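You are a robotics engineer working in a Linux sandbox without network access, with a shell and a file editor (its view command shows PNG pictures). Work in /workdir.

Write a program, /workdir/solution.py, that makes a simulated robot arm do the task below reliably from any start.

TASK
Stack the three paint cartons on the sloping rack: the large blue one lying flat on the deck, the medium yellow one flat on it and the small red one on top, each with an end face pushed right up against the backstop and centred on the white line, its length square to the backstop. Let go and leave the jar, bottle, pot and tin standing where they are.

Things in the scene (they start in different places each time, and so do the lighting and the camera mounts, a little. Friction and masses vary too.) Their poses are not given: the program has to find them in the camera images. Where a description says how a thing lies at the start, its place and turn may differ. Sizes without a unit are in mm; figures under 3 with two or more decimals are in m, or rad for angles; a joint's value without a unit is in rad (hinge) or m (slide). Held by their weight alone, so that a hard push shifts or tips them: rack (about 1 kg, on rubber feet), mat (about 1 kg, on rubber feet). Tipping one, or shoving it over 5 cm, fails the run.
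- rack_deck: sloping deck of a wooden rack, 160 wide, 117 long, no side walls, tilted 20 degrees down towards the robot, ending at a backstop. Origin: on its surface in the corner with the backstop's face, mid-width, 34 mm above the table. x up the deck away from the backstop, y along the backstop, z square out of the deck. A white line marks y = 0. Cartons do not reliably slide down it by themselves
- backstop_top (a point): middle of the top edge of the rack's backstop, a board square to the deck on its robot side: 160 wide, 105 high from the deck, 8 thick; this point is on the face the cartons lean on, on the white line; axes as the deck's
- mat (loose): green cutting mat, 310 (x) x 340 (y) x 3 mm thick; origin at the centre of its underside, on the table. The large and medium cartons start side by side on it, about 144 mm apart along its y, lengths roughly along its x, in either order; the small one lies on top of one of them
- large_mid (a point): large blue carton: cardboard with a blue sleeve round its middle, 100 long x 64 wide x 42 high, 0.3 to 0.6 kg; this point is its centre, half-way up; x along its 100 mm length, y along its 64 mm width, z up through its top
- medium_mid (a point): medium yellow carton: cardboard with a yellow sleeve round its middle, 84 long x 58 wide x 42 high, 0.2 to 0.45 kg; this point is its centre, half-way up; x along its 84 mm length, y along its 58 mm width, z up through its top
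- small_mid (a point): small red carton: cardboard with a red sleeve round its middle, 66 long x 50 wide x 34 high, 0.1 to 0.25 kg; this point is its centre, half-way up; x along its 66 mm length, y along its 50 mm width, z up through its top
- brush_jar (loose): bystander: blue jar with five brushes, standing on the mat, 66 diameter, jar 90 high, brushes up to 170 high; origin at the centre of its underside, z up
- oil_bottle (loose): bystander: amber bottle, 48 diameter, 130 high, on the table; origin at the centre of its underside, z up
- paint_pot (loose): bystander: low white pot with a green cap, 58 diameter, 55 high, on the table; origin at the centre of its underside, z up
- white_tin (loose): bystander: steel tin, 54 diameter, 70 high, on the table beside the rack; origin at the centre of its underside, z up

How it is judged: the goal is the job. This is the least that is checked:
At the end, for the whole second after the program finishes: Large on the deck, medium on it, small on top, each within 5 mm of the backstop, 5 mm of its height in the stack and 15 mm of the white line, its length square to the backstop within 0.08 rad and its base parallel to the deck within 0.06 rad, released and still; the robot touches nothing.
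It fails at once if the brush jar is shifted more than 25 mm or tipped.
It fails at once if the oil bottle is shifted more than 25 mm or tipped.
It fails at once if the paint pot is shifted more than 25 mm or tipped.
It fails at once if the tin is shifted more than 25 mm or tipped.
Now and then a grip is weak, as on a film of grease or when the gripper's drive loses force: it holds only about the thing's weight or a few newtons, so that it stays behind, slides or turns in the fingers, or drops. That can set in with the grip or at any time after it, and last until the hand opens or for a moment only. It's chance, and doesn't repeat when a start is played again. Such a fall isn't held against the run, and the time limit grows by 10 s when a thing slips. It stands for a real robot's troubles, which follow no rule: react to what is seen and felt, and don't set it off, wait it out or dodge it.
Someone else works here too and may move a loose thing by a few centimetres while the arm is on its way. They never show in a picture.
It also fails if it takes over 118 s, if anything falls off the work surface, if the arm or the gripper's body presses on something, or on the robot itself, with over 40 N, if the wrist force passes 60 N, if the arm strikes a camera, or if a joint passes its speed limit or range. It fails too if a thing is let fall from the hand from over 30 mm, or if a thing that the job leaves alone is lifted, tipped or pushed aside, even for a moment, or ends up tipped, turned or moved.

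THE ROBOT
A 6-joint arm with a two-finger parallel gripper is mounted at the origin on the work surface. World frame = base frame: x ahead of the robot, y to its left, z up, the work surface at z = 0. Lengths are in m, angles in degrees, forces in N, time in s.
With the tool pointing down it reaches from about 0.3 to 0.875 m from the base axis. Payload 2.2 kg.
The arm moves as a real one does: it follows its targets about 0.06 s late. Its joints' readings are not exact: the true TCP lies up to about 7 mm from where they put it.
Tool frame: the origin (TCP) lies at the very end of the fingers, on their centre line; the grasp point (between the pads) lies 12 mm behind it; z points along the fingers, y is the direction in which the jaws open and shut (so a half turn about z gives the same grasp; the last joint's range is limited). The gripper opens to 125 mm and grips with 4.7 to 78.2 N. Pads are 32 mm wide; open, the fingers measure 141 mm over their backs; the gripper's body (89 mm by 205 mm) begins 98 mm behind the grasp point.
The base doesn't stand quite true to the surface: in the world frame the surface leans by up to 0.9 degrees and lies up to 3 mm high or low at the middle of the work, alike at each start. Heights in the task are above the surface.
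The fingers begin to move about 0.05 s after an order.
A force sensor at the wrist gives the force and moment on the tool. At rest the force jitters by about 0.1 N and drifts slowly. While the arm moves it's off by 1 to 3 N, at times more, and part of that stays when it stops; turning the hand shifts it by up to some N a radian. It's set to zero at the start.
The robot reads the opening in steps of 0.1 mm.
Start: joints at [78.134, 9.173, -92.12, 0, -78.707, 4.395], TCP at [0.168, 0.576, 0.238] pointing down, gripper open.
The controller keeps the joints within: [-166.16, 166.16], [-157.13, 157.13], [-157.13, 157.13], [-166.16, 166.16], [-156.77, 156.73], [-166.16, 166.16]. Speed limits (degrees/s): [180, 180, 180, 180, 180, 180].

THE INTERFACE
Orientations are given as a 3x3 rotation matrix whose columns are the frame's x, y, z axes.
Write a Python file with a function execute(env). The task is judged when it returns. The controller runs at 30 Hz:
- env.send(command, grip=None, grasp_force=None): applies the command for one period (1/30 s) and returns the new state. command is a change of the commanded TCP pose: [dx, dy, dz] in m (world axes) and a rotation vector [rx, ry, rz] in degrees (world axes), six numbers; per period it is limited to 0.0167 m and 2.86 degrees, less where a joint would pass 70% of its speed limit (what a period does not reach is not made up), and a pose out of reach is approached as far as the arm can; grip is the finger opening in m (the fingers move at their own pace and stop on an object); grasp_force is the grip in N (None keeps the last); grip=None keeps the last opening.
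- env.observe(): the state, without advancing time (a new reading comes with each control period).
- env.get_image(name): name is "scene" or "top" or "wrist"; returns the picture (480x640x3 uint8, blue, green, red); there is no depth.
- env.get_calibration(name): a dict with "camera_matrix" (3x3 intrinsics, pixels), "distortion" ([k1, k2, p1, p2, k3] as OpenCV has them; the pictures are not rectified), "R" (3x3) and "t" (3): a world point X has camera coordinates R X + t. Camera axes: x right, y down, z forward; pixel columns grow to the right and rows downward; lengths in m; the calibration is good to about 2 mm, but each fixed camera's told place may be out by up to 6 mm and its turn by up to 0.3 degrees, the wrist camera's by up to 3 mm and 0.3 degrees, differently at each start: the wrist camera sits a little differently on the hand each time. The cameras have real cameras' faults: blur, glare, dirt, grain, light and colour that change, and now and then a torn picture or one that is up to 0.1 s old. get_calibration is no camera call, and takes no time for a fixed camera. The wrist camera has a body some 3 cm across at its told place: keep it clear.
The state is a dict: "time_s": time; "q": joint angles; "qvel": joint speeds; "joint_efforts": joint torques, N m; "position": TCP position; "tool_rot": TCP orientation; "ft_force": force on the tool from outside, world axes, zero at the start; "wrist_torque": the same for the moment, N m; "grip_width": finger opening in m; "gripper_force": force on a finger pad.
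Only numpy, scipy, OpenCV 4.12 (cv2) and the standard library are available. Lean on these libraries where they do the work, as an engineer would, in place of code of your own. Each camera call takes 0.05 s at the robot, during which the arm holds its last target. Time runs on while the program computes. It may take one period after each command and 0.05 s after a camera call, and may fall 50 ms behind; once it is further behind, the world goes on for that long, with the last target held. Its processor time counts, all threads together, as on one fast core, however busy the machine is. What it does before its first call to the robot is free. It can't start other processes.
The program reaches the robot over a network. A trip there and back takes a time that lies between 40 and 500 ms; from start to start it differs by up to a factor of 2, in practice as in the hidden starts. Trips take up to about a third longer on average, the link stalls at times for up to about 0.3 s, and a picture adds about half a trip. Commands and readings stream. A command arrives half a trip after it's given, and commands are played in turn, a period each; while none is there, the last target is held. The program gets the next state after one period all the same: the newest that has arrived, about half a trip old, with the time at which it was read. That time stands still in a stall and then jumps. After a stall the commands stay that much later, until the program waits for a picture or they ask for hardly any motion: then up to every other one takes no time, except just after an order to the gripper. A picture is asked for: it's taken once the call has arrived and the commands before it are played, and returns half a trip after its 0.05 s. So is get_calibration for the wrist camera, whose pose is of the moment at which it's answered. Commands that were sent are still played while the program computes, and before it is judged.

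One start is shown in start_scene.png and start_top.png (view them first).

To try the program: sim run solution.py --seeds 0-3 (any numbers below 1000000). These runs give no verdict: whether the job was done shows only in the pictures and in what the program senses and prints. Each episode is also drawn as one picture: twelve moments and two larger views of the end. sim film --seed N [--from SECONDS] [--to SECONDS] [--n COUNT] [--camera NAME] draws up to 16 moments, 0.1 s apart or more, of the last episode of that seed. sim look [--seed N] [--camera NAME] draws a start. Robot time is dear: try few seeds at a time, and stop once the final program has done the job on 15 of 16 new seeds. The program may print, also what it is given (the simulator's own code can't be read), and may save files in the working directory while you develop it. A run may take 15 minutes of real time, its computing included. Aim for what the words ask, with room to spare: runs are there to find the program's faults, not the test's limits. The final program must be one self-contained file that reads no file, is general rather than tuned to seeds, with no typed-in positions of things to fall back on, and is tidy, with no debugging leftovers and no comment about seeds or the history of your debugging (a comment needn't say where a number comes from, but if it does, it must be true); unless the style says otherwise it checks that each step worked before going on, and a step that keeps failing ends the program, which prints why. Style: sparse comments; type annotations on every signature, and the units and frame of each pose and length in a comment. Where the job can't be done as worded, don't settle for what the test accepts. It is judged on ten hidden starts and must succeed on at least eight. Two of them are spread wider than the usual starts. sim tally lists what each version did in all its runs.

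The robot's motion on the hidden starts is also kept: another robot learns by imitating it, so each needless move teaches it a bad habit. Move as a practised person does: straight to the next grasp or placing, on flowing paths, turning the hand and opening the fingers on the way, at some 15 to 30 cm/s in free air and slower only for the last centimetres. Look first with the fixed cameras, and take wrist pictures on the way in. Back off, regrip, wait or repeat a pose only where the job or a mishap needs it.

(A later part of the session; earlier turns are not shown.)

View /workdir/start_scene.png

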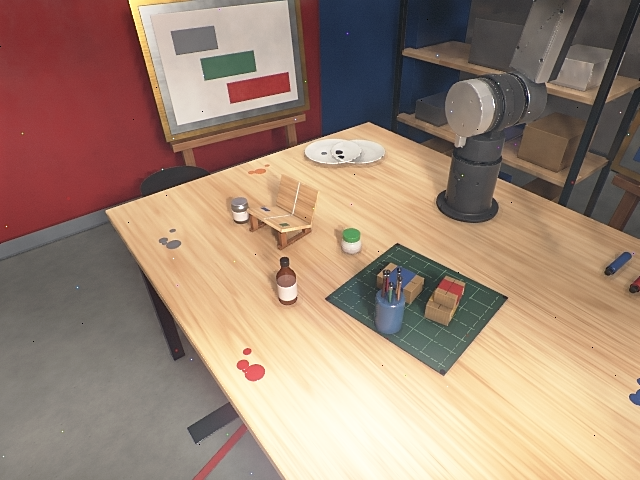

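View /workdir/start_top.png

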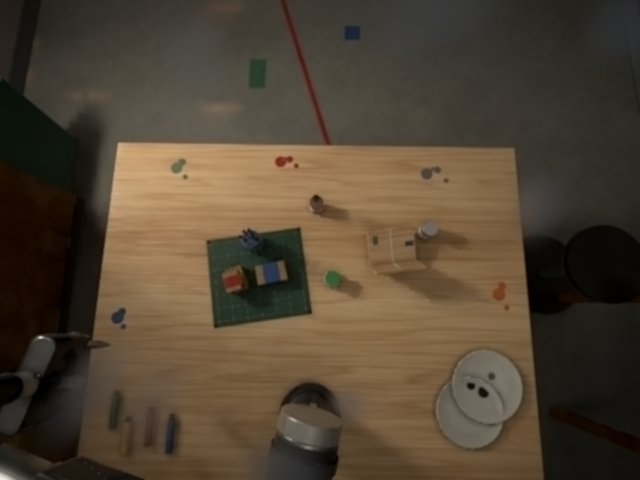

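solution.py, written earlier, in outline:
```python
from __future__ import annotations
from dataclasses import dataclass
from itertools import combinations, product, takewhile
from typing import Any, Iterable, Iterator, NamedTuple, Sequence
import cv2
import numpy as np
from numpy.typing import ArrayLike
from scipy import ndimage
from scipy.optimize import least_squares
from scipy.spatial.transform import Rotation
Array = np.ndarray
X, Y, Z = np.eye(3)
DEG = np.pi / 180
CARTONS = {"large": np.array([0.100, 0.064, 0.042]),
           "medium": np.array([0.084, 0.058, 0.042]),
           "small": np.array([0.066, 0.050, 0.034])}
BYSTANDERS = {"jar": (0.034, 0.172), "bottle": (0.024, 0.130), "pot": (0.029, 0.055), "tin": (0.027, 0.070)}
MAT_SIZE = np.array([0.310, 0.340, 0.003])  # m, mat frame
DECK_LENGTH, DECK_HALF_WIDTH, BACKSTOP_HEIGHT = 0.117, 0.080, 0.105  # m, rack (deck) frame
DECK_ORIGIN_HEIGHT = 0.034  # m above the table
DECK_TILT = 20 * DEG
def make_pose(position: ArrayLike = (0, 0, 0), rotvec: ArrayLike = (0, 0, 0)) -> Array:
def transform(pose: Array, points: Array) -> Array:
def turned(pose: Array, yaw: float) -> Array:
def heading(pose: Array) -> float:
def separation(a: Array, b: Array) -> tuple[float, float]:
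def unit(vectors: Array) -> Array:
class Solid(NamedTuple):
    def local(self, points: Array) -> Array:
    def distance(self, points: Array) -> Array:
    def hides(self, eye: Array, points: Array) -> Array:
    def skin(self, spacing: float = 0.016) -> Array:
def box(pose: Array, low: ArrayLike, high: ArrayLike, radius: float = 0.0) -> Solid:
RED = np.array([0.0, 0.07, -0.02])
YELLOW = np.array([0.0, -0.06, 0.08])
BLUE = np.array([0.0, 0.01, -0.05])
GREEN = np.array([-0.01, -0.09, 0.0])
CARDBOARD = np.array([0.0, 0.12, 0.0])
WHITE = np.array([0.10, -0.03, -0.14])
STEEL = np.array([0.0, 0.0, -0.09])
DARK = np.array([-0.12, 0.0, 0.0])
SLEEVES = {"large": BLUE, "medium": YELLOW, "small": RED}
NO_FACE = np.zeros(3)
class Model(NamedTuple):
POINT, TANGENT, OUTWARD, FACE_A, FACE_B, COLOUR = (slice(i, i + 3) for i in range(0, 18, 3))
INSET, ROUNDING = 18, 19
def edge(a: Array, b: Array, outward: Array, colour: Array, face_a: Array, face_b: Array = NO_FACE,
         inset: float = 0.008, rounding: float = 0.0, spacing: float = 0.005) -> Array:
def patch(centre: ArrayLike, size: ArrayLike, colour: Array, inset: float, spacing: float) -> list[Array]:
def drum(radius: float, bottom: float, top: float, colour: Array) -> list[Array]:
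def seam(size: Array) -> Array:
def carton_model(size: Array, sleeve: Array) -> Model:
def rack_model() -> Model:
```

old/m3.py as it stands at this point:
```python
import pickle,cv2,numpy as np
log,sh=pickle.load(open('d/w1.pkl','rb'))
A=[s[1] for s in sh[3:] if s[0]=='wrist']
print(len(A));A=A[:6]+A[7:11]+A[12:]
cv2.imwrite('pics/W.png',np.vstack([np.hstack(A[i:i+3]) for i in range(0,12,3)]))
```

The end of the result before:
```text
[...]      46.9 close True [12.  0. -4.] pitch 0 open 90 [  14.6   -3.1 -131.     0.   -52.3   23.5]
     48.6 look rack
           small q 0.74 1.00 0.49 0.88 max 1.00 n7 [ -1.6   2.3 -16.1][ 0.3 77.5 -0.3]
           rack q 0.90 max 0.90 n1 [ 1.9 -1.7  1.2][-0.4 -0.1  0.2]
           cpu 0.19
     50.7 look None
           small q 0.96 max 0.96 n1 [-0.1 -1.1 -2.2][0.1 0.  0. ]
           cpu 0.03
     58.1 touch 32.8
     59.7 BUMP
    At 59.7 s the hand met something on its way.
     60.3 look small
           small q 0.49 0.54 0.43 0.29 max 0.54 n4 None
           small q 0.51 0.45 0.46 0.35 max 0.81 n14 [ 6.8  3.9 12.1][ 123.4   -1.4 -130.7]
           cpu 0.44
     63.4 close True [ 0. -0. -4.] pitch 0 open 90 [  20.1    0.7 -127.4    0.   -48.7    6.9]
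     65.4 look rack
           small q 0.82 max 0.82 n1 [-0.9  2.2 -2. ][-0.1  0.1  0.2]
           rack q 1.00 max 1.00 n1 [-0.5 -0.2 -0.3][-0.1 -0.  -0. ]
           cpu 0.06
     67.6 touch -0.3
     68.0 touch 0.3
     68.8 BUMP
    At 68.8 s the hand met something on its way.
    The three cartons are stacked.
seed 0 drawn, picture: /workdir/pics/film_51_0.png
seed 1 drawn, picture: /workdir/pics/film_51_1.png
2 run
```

```bash
cd /workdir; cat > viz.py <<'E'
import sys,pickle
from solution import *
np.set_printoptions(precision=1,suppress=True,linewidth=200)
def mkview(s): return View(s['im'],s['lens'],s['pose'],[Solid(*h) for h in s['hand']])
def draw(v,poses,sc=2):
    im=cv2.resize(v.bgr,None,fx=sc,fy=sc,interpolation=cv2.INTER_CUBIC).clip(0,255).astype(np.uint8)
    for n,p in poses.items():
        c=contour(MODELS[n].edges,p,v,[x for k in poses if k!=n for x in solids_of(k,poses[k])])
        if not len(c.points): continue
        _,_,o,w=find_edges(c,v,3)
        for u,ok in zip(v.project(c.points),(abs(o)<1.6)&(w>.2)): cv2.circle(im,tuple(((u+.5)*sc).astype(int)),1,(0,255,0) if ok else (255,0,255),-1)
    return im
def sheet(A,n=3):
    A=A+[A[0]*0]*(-len(A)%n);cv2.imwrite('pics/W.png',np.vstack([np.hstack(A[i:i+n]) for i in range(0,len(A),n)]))
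if __name__=='__main__':
    A=[]
    for a in sys.argv[1:]:
        k,*idx=a.split(':');sh=pickle.load(open(f'd/r{k}.pkl','rb'))[0]
        if idx: sh=[min(sh,key=lambda s:abs(s['t']-.45-float(t))) for t in idx[0].split(',')]
        for s in sh:
            im=draw(mkview(s),s.get('after',s['before']),1.25)[:480];cv2.putText(im,'%s %.1f'%(k,s['t']),(5,20),0,.7,(255,255,255),2);A.append(im)
    sheet(A,2 if len(A)<=8 else 3)
E
python3 viz.py 74237:4,7.6,20.7,28,38.4 29150:5.3,18.7,48.6
cat > lg.py <<'E'
import sys,pickle,numpy as np
np.set_printoptions(precision=1,suppress=True,linewidth=200)
for c,g,s in pickle.load(open(f'd/r{sys.argv[1]}.pkl','rb'))[1]:
    if float(sys.argv[2])<s['time_s']<float(sys.argv[3]):
        R=s['tool_rot'];print('%.2f'%s['time_s'],R.T@c[:3]*1e3,g and round(g*1e3),s['position']*1e3,R.T@s['ft_force'],'%.1f %.1f'%(s['grip_width']*1e3,s['gripper_force']))
E
python3 lg.py 74237 22.8 24.8; python3 lg.py 29150 17.5 18.5
```

View /workdir/pics/W.png

```text
22.82 [-0.2 -0.  -0. ] 0.0 [ 467.3 -191.4   67.3] [-0.5  0.3  5.3] 63.9 25.9
22.86 [-0.2 -0.  -0. ] 0.0 [ 467.8 -191.6   66.9] [0.1 0.5 5.2] 63.9 25.9
22.89 [-0.2 -0.  -0. ] 0.0 [ 467.9 -191.6   66.3] [-0.   0.3  5. ] 63.9 25.9
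22.91 [-0.2 -0.  -0. ] 0.0 [ 467.8 -191.6   65.9] [-0.3  0.6  4.7] 63.9 25.9
22.93 [-0.2 -0.  -0. ] 0.0 [ 467.4 -191.5   65.2] [-0.9  0.4  5. ] 63.9 25.9
22.97 [-0.2 -0.  -0. ] 0.0 [ 466.9 -191.3   64.4] [-1.7  0.9 -0.6] 63.9 25.9
23.02 [-0.2 -0.  -0. ] 0.0 [ 467.1 -191.3   64.4] [-1.   0.7 -4.1] 63.9 25.9
23.06 [-0.2 -0.  -0. ] 0.0 [ 467.1 -191.4   64.3] [-1.6  0.2 -5. ] 63.9 25.9
23.07 [-0.2 -0.  -0. ] 0.0 [ 467.1 -191.4   64.3] [-1.7  0.4 -5.4] 63.9 25.9
23.08 [-0.2 -0.  -0. ] 0.0 [ 467.1 -191.3   64.3] [-1.7  0.7 -6.3] 63.9 25.9
23.12 [-0.2 -0.  -0. ] 0.0 [ 467.1 -191.4   64.3] [-1.7  0.3 -6.8] 63.9 25.9
23.19 [-0.2 -0.  -0. ] 0.0 [ 467.1 -191.4   64.3] [ -1.6   0.3 -10.6] 63.9 25.9
23.23 [-0.2 -0.  -0. ] 0.0 [ 467.1 -191.4   64.3] [ -1.5   0.1 -11.2] 63.9 25.9
23.27 [-0.2 -0.  -0. ] 0.0 [ 467.1 -191.4   64.3] [ -1.1   0.2 -10.7] 63.9 25.9
23.30 [-0.2 -0.  -0. ] 0.0 [ 467.1 -191.4   64.3] [ -0.8   0.2 -10.3] 63.9 25.9
23.31 [-0.2 -0.  -0. ] 0.0 [ 467.1 -191.4   64.3] [ -0.8   0.1 -10.1] 63.9 25.9
23.33 [-0.2 -0.  -0. ] 0.0 [ 467.1 -191.4   64.3] [-0.5  0.1 -9.8] 63.9 25.9
23.37 [-0.2 -0.  -0. ] 0.0 [ 467.1 -191.4   64.3] [-0.1  0.1 -9.3] 63.9 25.9
23.43 [-0.2 -0.  -0. ] 0.0 [ 467.  -191.3   64.3] [ 0.4  0.2 -8.3] 63.9 25.9
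23.46 [-0.2 -0.  -0. ] 0.0 [ 467.  -191.3   64.3] [ 0.6  0.2 -8.1] 63.9 25.9
23.49 [-0.2 -0.  -0. ] 0.0 [ 467.  -191.3   64.3] [ 0.8  0.  -7.5] 63.9 25.9
23.52 [-0.2 -0.  -0. ] 0.0 [ 467.  -191.3   64.3] [ 1.   0.2 -7.1] 63.9 25.9
23.55 [-0.2 -0.  -0. ] 0.0 [ 467.  -191.3   64.4] [ 1.2  0.2 -7. ] 63.9 25.9
23.58 [1.7 0.  0. ] 0.0 [ 466.9 -191.3   64.4] [ 1.5  0.2 -6.4] 63.9 25.9
23.62 [1.7 0.  0. ] 0.0 [ 466.9 -191.3   64.4] [ 1.6  0.3 -6. ] 63.9 25.9
23.67 [1.7 0.  0. ] 0.0 [ 466.9 -191.3   64.4] [ 1.8  0.4 -5.5] 63.9 25.9
23.70 [-0.  -0.   0.2] 0.0 [ 466.9 -191.3   64.4] [ 2.1  0.4 -5.5] 63.9 25.9
23.71 [-0.  -0.   0.2] 0.0 [ 466.9 -191.3   64.4] [ 2.1  0.4 -5.3] 63.9 25.9
23.73 [-0.  -0.   0.2] 0.0 [ 466.8 -191.3   64.4] [ 2.3  0.4 -5.1] 63.9 25.9
23.76 [-0.  -0.   0.2] 0.0 [ 466.8 -191.3   64.4] [ 2.5  0.4 -4.7] 63.9 25.9
23.80 [-0.  -0.   0.2] 0.0 [ 466.8 -191.3   64.4] [ 3.   0.4 -4.4] 63.9 25.9
23.83 [-0.  -0.   0.2] 0.0 [ 466.7 -191.3   64.5] [ 3.6  0.6 -4.2] 63.9 25.9
23.87 [-0.  -0.   0.2] 0.0 [ 466.7 -191.3   64.5] [ 4.1  0.7 -4.2] 63.9 25.9
23.93 [-0.  -0.   0.2] 0.0 [ 466.  -191.1   64.1] [ 3.4  1.2 -7.2] 63.9 25.9
23.96 [-0.  -0.   0.2] 0.0 [ 466.1 -191.1   64.1] [ 3.1  1.  -8.4] 63.9 25.9
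23.99 [ 0.   0.  -0.8] 0.0 [ 466.3 -191.2   64. ] [  1.3   0.9 -13.4] 63.9 25.9
24.02 [ 0.   0.  -0.8] 0.0 [ 466.4 -191.2   63.9] [ -1.6  -0.  -18.4] 63.9 25.9
24.06 [ 0.   0.  -0.8] 0.0 [ 466.4 -191.3   63.9] [ -2.6   0.2 -23.1] 63.9 25.9
24.06 [0. 0. 0.] 88 [ 466.4 -191.3   63.9] [ -2.6   0.2 -23.1] 63.9 25.9
24.06 [0. 0. 0.] 88 [ 466.4 -191.3   63.9] [ -2.6   0.2 -23.1] 63.9 25.9
24.06 [0. 0. 0.] 88 [ 466.4 -191.3   63.9] [ -2.6   0.2 -23.1] 63.9 25.9
24.06 [0. 0. 0.] 88 [ 466.4 -191.3   63.9] [ -2.6   0.2 -23.1] 63.9 25.9
24.06 [0. 0. 0.] 88 [ 466.4 -191.3   63.9] [ -2.6   0.2 -23.1] 63.9 25.9
24.06 [0. 0. 0.] 88 [ 466.4 -191.3   63.9] [ -2.6   0.2 -23.1] 63.9 25.9
24.06 [0. 0. 0.] 88 [ 466.4 -191.3   63.9] [ -2.6   0.2 -23.1] 63.9 25.9
24.32 [ 0.  0. -0.] 88 [ 466.7 -191.7   63.2] [ -2.6   2.1 -28.8] 63.9 26.0
24.35 [ 0.   0.  -0.2] 88 [ 466.7 -191.7   63.2] [ -2.4   2.6 -25.5] 63.9 26.0
24.39 [ 0.   0.  -0.5] 88 [ 466.7 -191.6   63.2] [ -1.9   2.9 -22.8] 63.9 26.0
24.43 [ 0.   0.  -0.9] 88 [ 466.7 -191.6   63.2] [ -2.    2.7 -22.6] 63.9 26.0
24.43 [ 0.   0.  -1.6] 88 [ 466.7 -191.6   63.2] [ -1.9   2.6 -22.2] 63.9 26.0
24.47 [ 0.   0.  -2.3] 88 [ 466.7 -191.6   63.3] [ -0.9   2.8 -15.5] 63.9 26.0
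24.50 [ 0.  0. -3.] 88 [ 466.7 -191.6   63.4] [ 0.8  3.3 -4. ] 63.9 26.0
24.50 [ 0.   0.  -3.8] 88 [ 466.7 -191.6   63.4] [ 0.8  3.3 -4. ] 63.9 26.0
24.56 [ 0.  -0.  -4.4] 88 [ 466.7 -191.1   63.5] [ 0.2 -0.1  0.2] 69.8 0.0
24.63 [-0.  -0.   4.4] 88 [ 467.2 -191.5   63.9] [1.5 1.  0.2] 83.4 0.0
24.67 [-0.  -0.   3.8] 88 [ 467.  -191.3   63.7] [1.  0.3 0.1] 85.7 0.0
24.68 [-0. -0.  3.] 88 [ 466.7 -191.2   63.6] [0.6 0.2 0. ] 86.4 0.0
24.72 [-0.  -0.   2.3] 88 [ 466.4 -191.2   63.4] [0.4 1.1 0.4] 87.2 0.0
24.75 [-0.  -0.   1.6] 88 [ 466.3 -191.1   63.3] [0.6 1.  0.4] 87.6 0.0
24.79 [-0.  -0.   0.9] 88 [ 466.3 -191.1   63.5] [1.  0.7 0.2] 87.9 0.0
17.52 [0. 0. 0.] 0.0 [ 508.7 -165.7   15.9] [-0.4 -1.1  0.5] 63.9 26.0
17.52 [0. 0. 0.] 0.0 [ 508.7 -165.7   15.9] [-0.4 -1.1  0.5] 63.9 26.0
17.55 [0. 0. 0.] 0.0 [ 508.7 -165.7   15.9] [-0.5  1.6 -0.3] 63.9 26.0
17.58 [0. 0. 0.] 0.0 [ 508.7 -165.6   15.9] [-0.3  1.6  0.5] 63.9 26.0
17.67 [ 0. -0. -0.] 0.0 [ 508.7 -165.6   15.9] [-0.5  1.4  0.3] 63.9 26.0
17.71 [ 0.  -0.  -0.2] 0.0 [ 508.7 -165.6   15.9] [-0.6  1.1  0. ] 63.9 26.0
17.74 [ 0.  -0.  -0.5] 0.0 [ 508.7 -165.6   15.9] [-0.6  1.2  0.1] 63.9 26.0
17.76 [ 0.  -0.  -0.9] 0.0 [ 508.7 -165.6   15.9] [-0.5  1.5  0.3] 63.9 26.0
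17.79 [ 0.  -0.  -1.6] 0.0 [ 508.7 -165.6   15.9] [-0.5  1.4  0.4] 63.9 26.0
17.83 [ 0.  -0.  -2.3] 0.0 [ 508.7 -165.6   15.9] [-0.6  1.2  0.2] 63.9 26.0
17.87 [ 0.  -0.1 -3.1] 0.0 [ 508.7 -165.6   15.9] [-0.5  1.4  0.2] 63.9 26.0
17.90 [ 0.1 -0.2 -3.9] 0.0 [ 508.7 -165.6   15.9] [-0.5  1.3  0.2] 63.9 26.0
17.93 [ 0.2 -0.5 -4.7] 0.0 [ 508.7 -165.6   15.9] [-0.6  1.2  0.3] 63.9 26.0
17.97 [ 0.3 -0.9 -5.4] 0.0 [ 508.7 -165.6   15.9] [-0.2  1.4  1.4] 63.9 26.0
17.98 [ 0.4 -1.4 -6. ] 0.0 [ 508.7 -165.6   15.9] [-0.1  1.5  2.4] 63.9 26.0
18.02 [ 0.6 -2.  -6.5] 0.0 [ 508.7 -165.6   16. ] [0.2 1.1 3.5] 63.9 26.0
18.07 [ 0.8 -2.6 -6.9] 0.0 [ 507.8 -165.3   17.2] [0.1 0.8 3.7] 63.9 26.0
18.10 [ 0.9 -3.1 -7.3] 0.0 [ 506.9 -165.1   18.9] [0.1 1.2 4. ] 63.9 26.0
18.14 [ 1.  -3.5 -7.5] 0.0 [ 505.8 -164.7   22.1] [-0.6  1.5  4.6] 63.9 26.0
18.18 [ 1.1 -3.8 -7.7] 0.0 [ 505.2 -164.4   25.7] [-1.2  2.   4.5] 63.9 26.0
18.20 [ 1.2 -4.1 -7.7] 0.0 [ 505.2 -164.1   29.2] [-1.   2.1  4.5] 63.9 26.0
18.23 [ 1.3 -4.3 -7.5] 0.0 [ 506.  -163.6   34.8] [-1.5  2.4  4.1] 63.8 26.0
18.27 [ 1.4 -4.6 -7. ] 0.0 [ 507.5 -162.7   41.3] [-0.7  2.4  3.7] 63.2 25.8
18.27 [ 1.6 -5.1 -6.2] 0.0 [ 507.9 -162.5   43. ] [-0.7 -0.5 -4.7] 61.2 13.2
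18.31 [ 1.8 -5.6 -5.2] 0.0 [ 510.3 -160.8   50.7] [-0.4 -0.4  1.6] 42.6 0.0
18.36 [ 1.8 -5.3 -3.5] 0.0 [ 514.1 -157.2   62.4] [0.2 0.3 0.4] 17.2 0.0
18.39 [ 1.6 -4.7 -2.2] 0.0 [ 516.2 -154.3   70.2] [0.6 0.6 0.7] 8.5 0.0
18.42 [ 1.3 -3.8 -1.5] 0.0 [ 517.6 -151.9   76. ] [-0.3  1.2  0.5] 5.0 0.0
18.45 [ 1.  -2.9 -0.7] 0.0 [ 519.6 -148.3   83.9] [-1.2  0.3  0.3] 2.5 0.0
18.48 [ 0.7 -1.8 -0.5] 0.0 [ 521.9 -144.6   91.8] [-1.5  0.6 -0.2] 1.2 0.0
```

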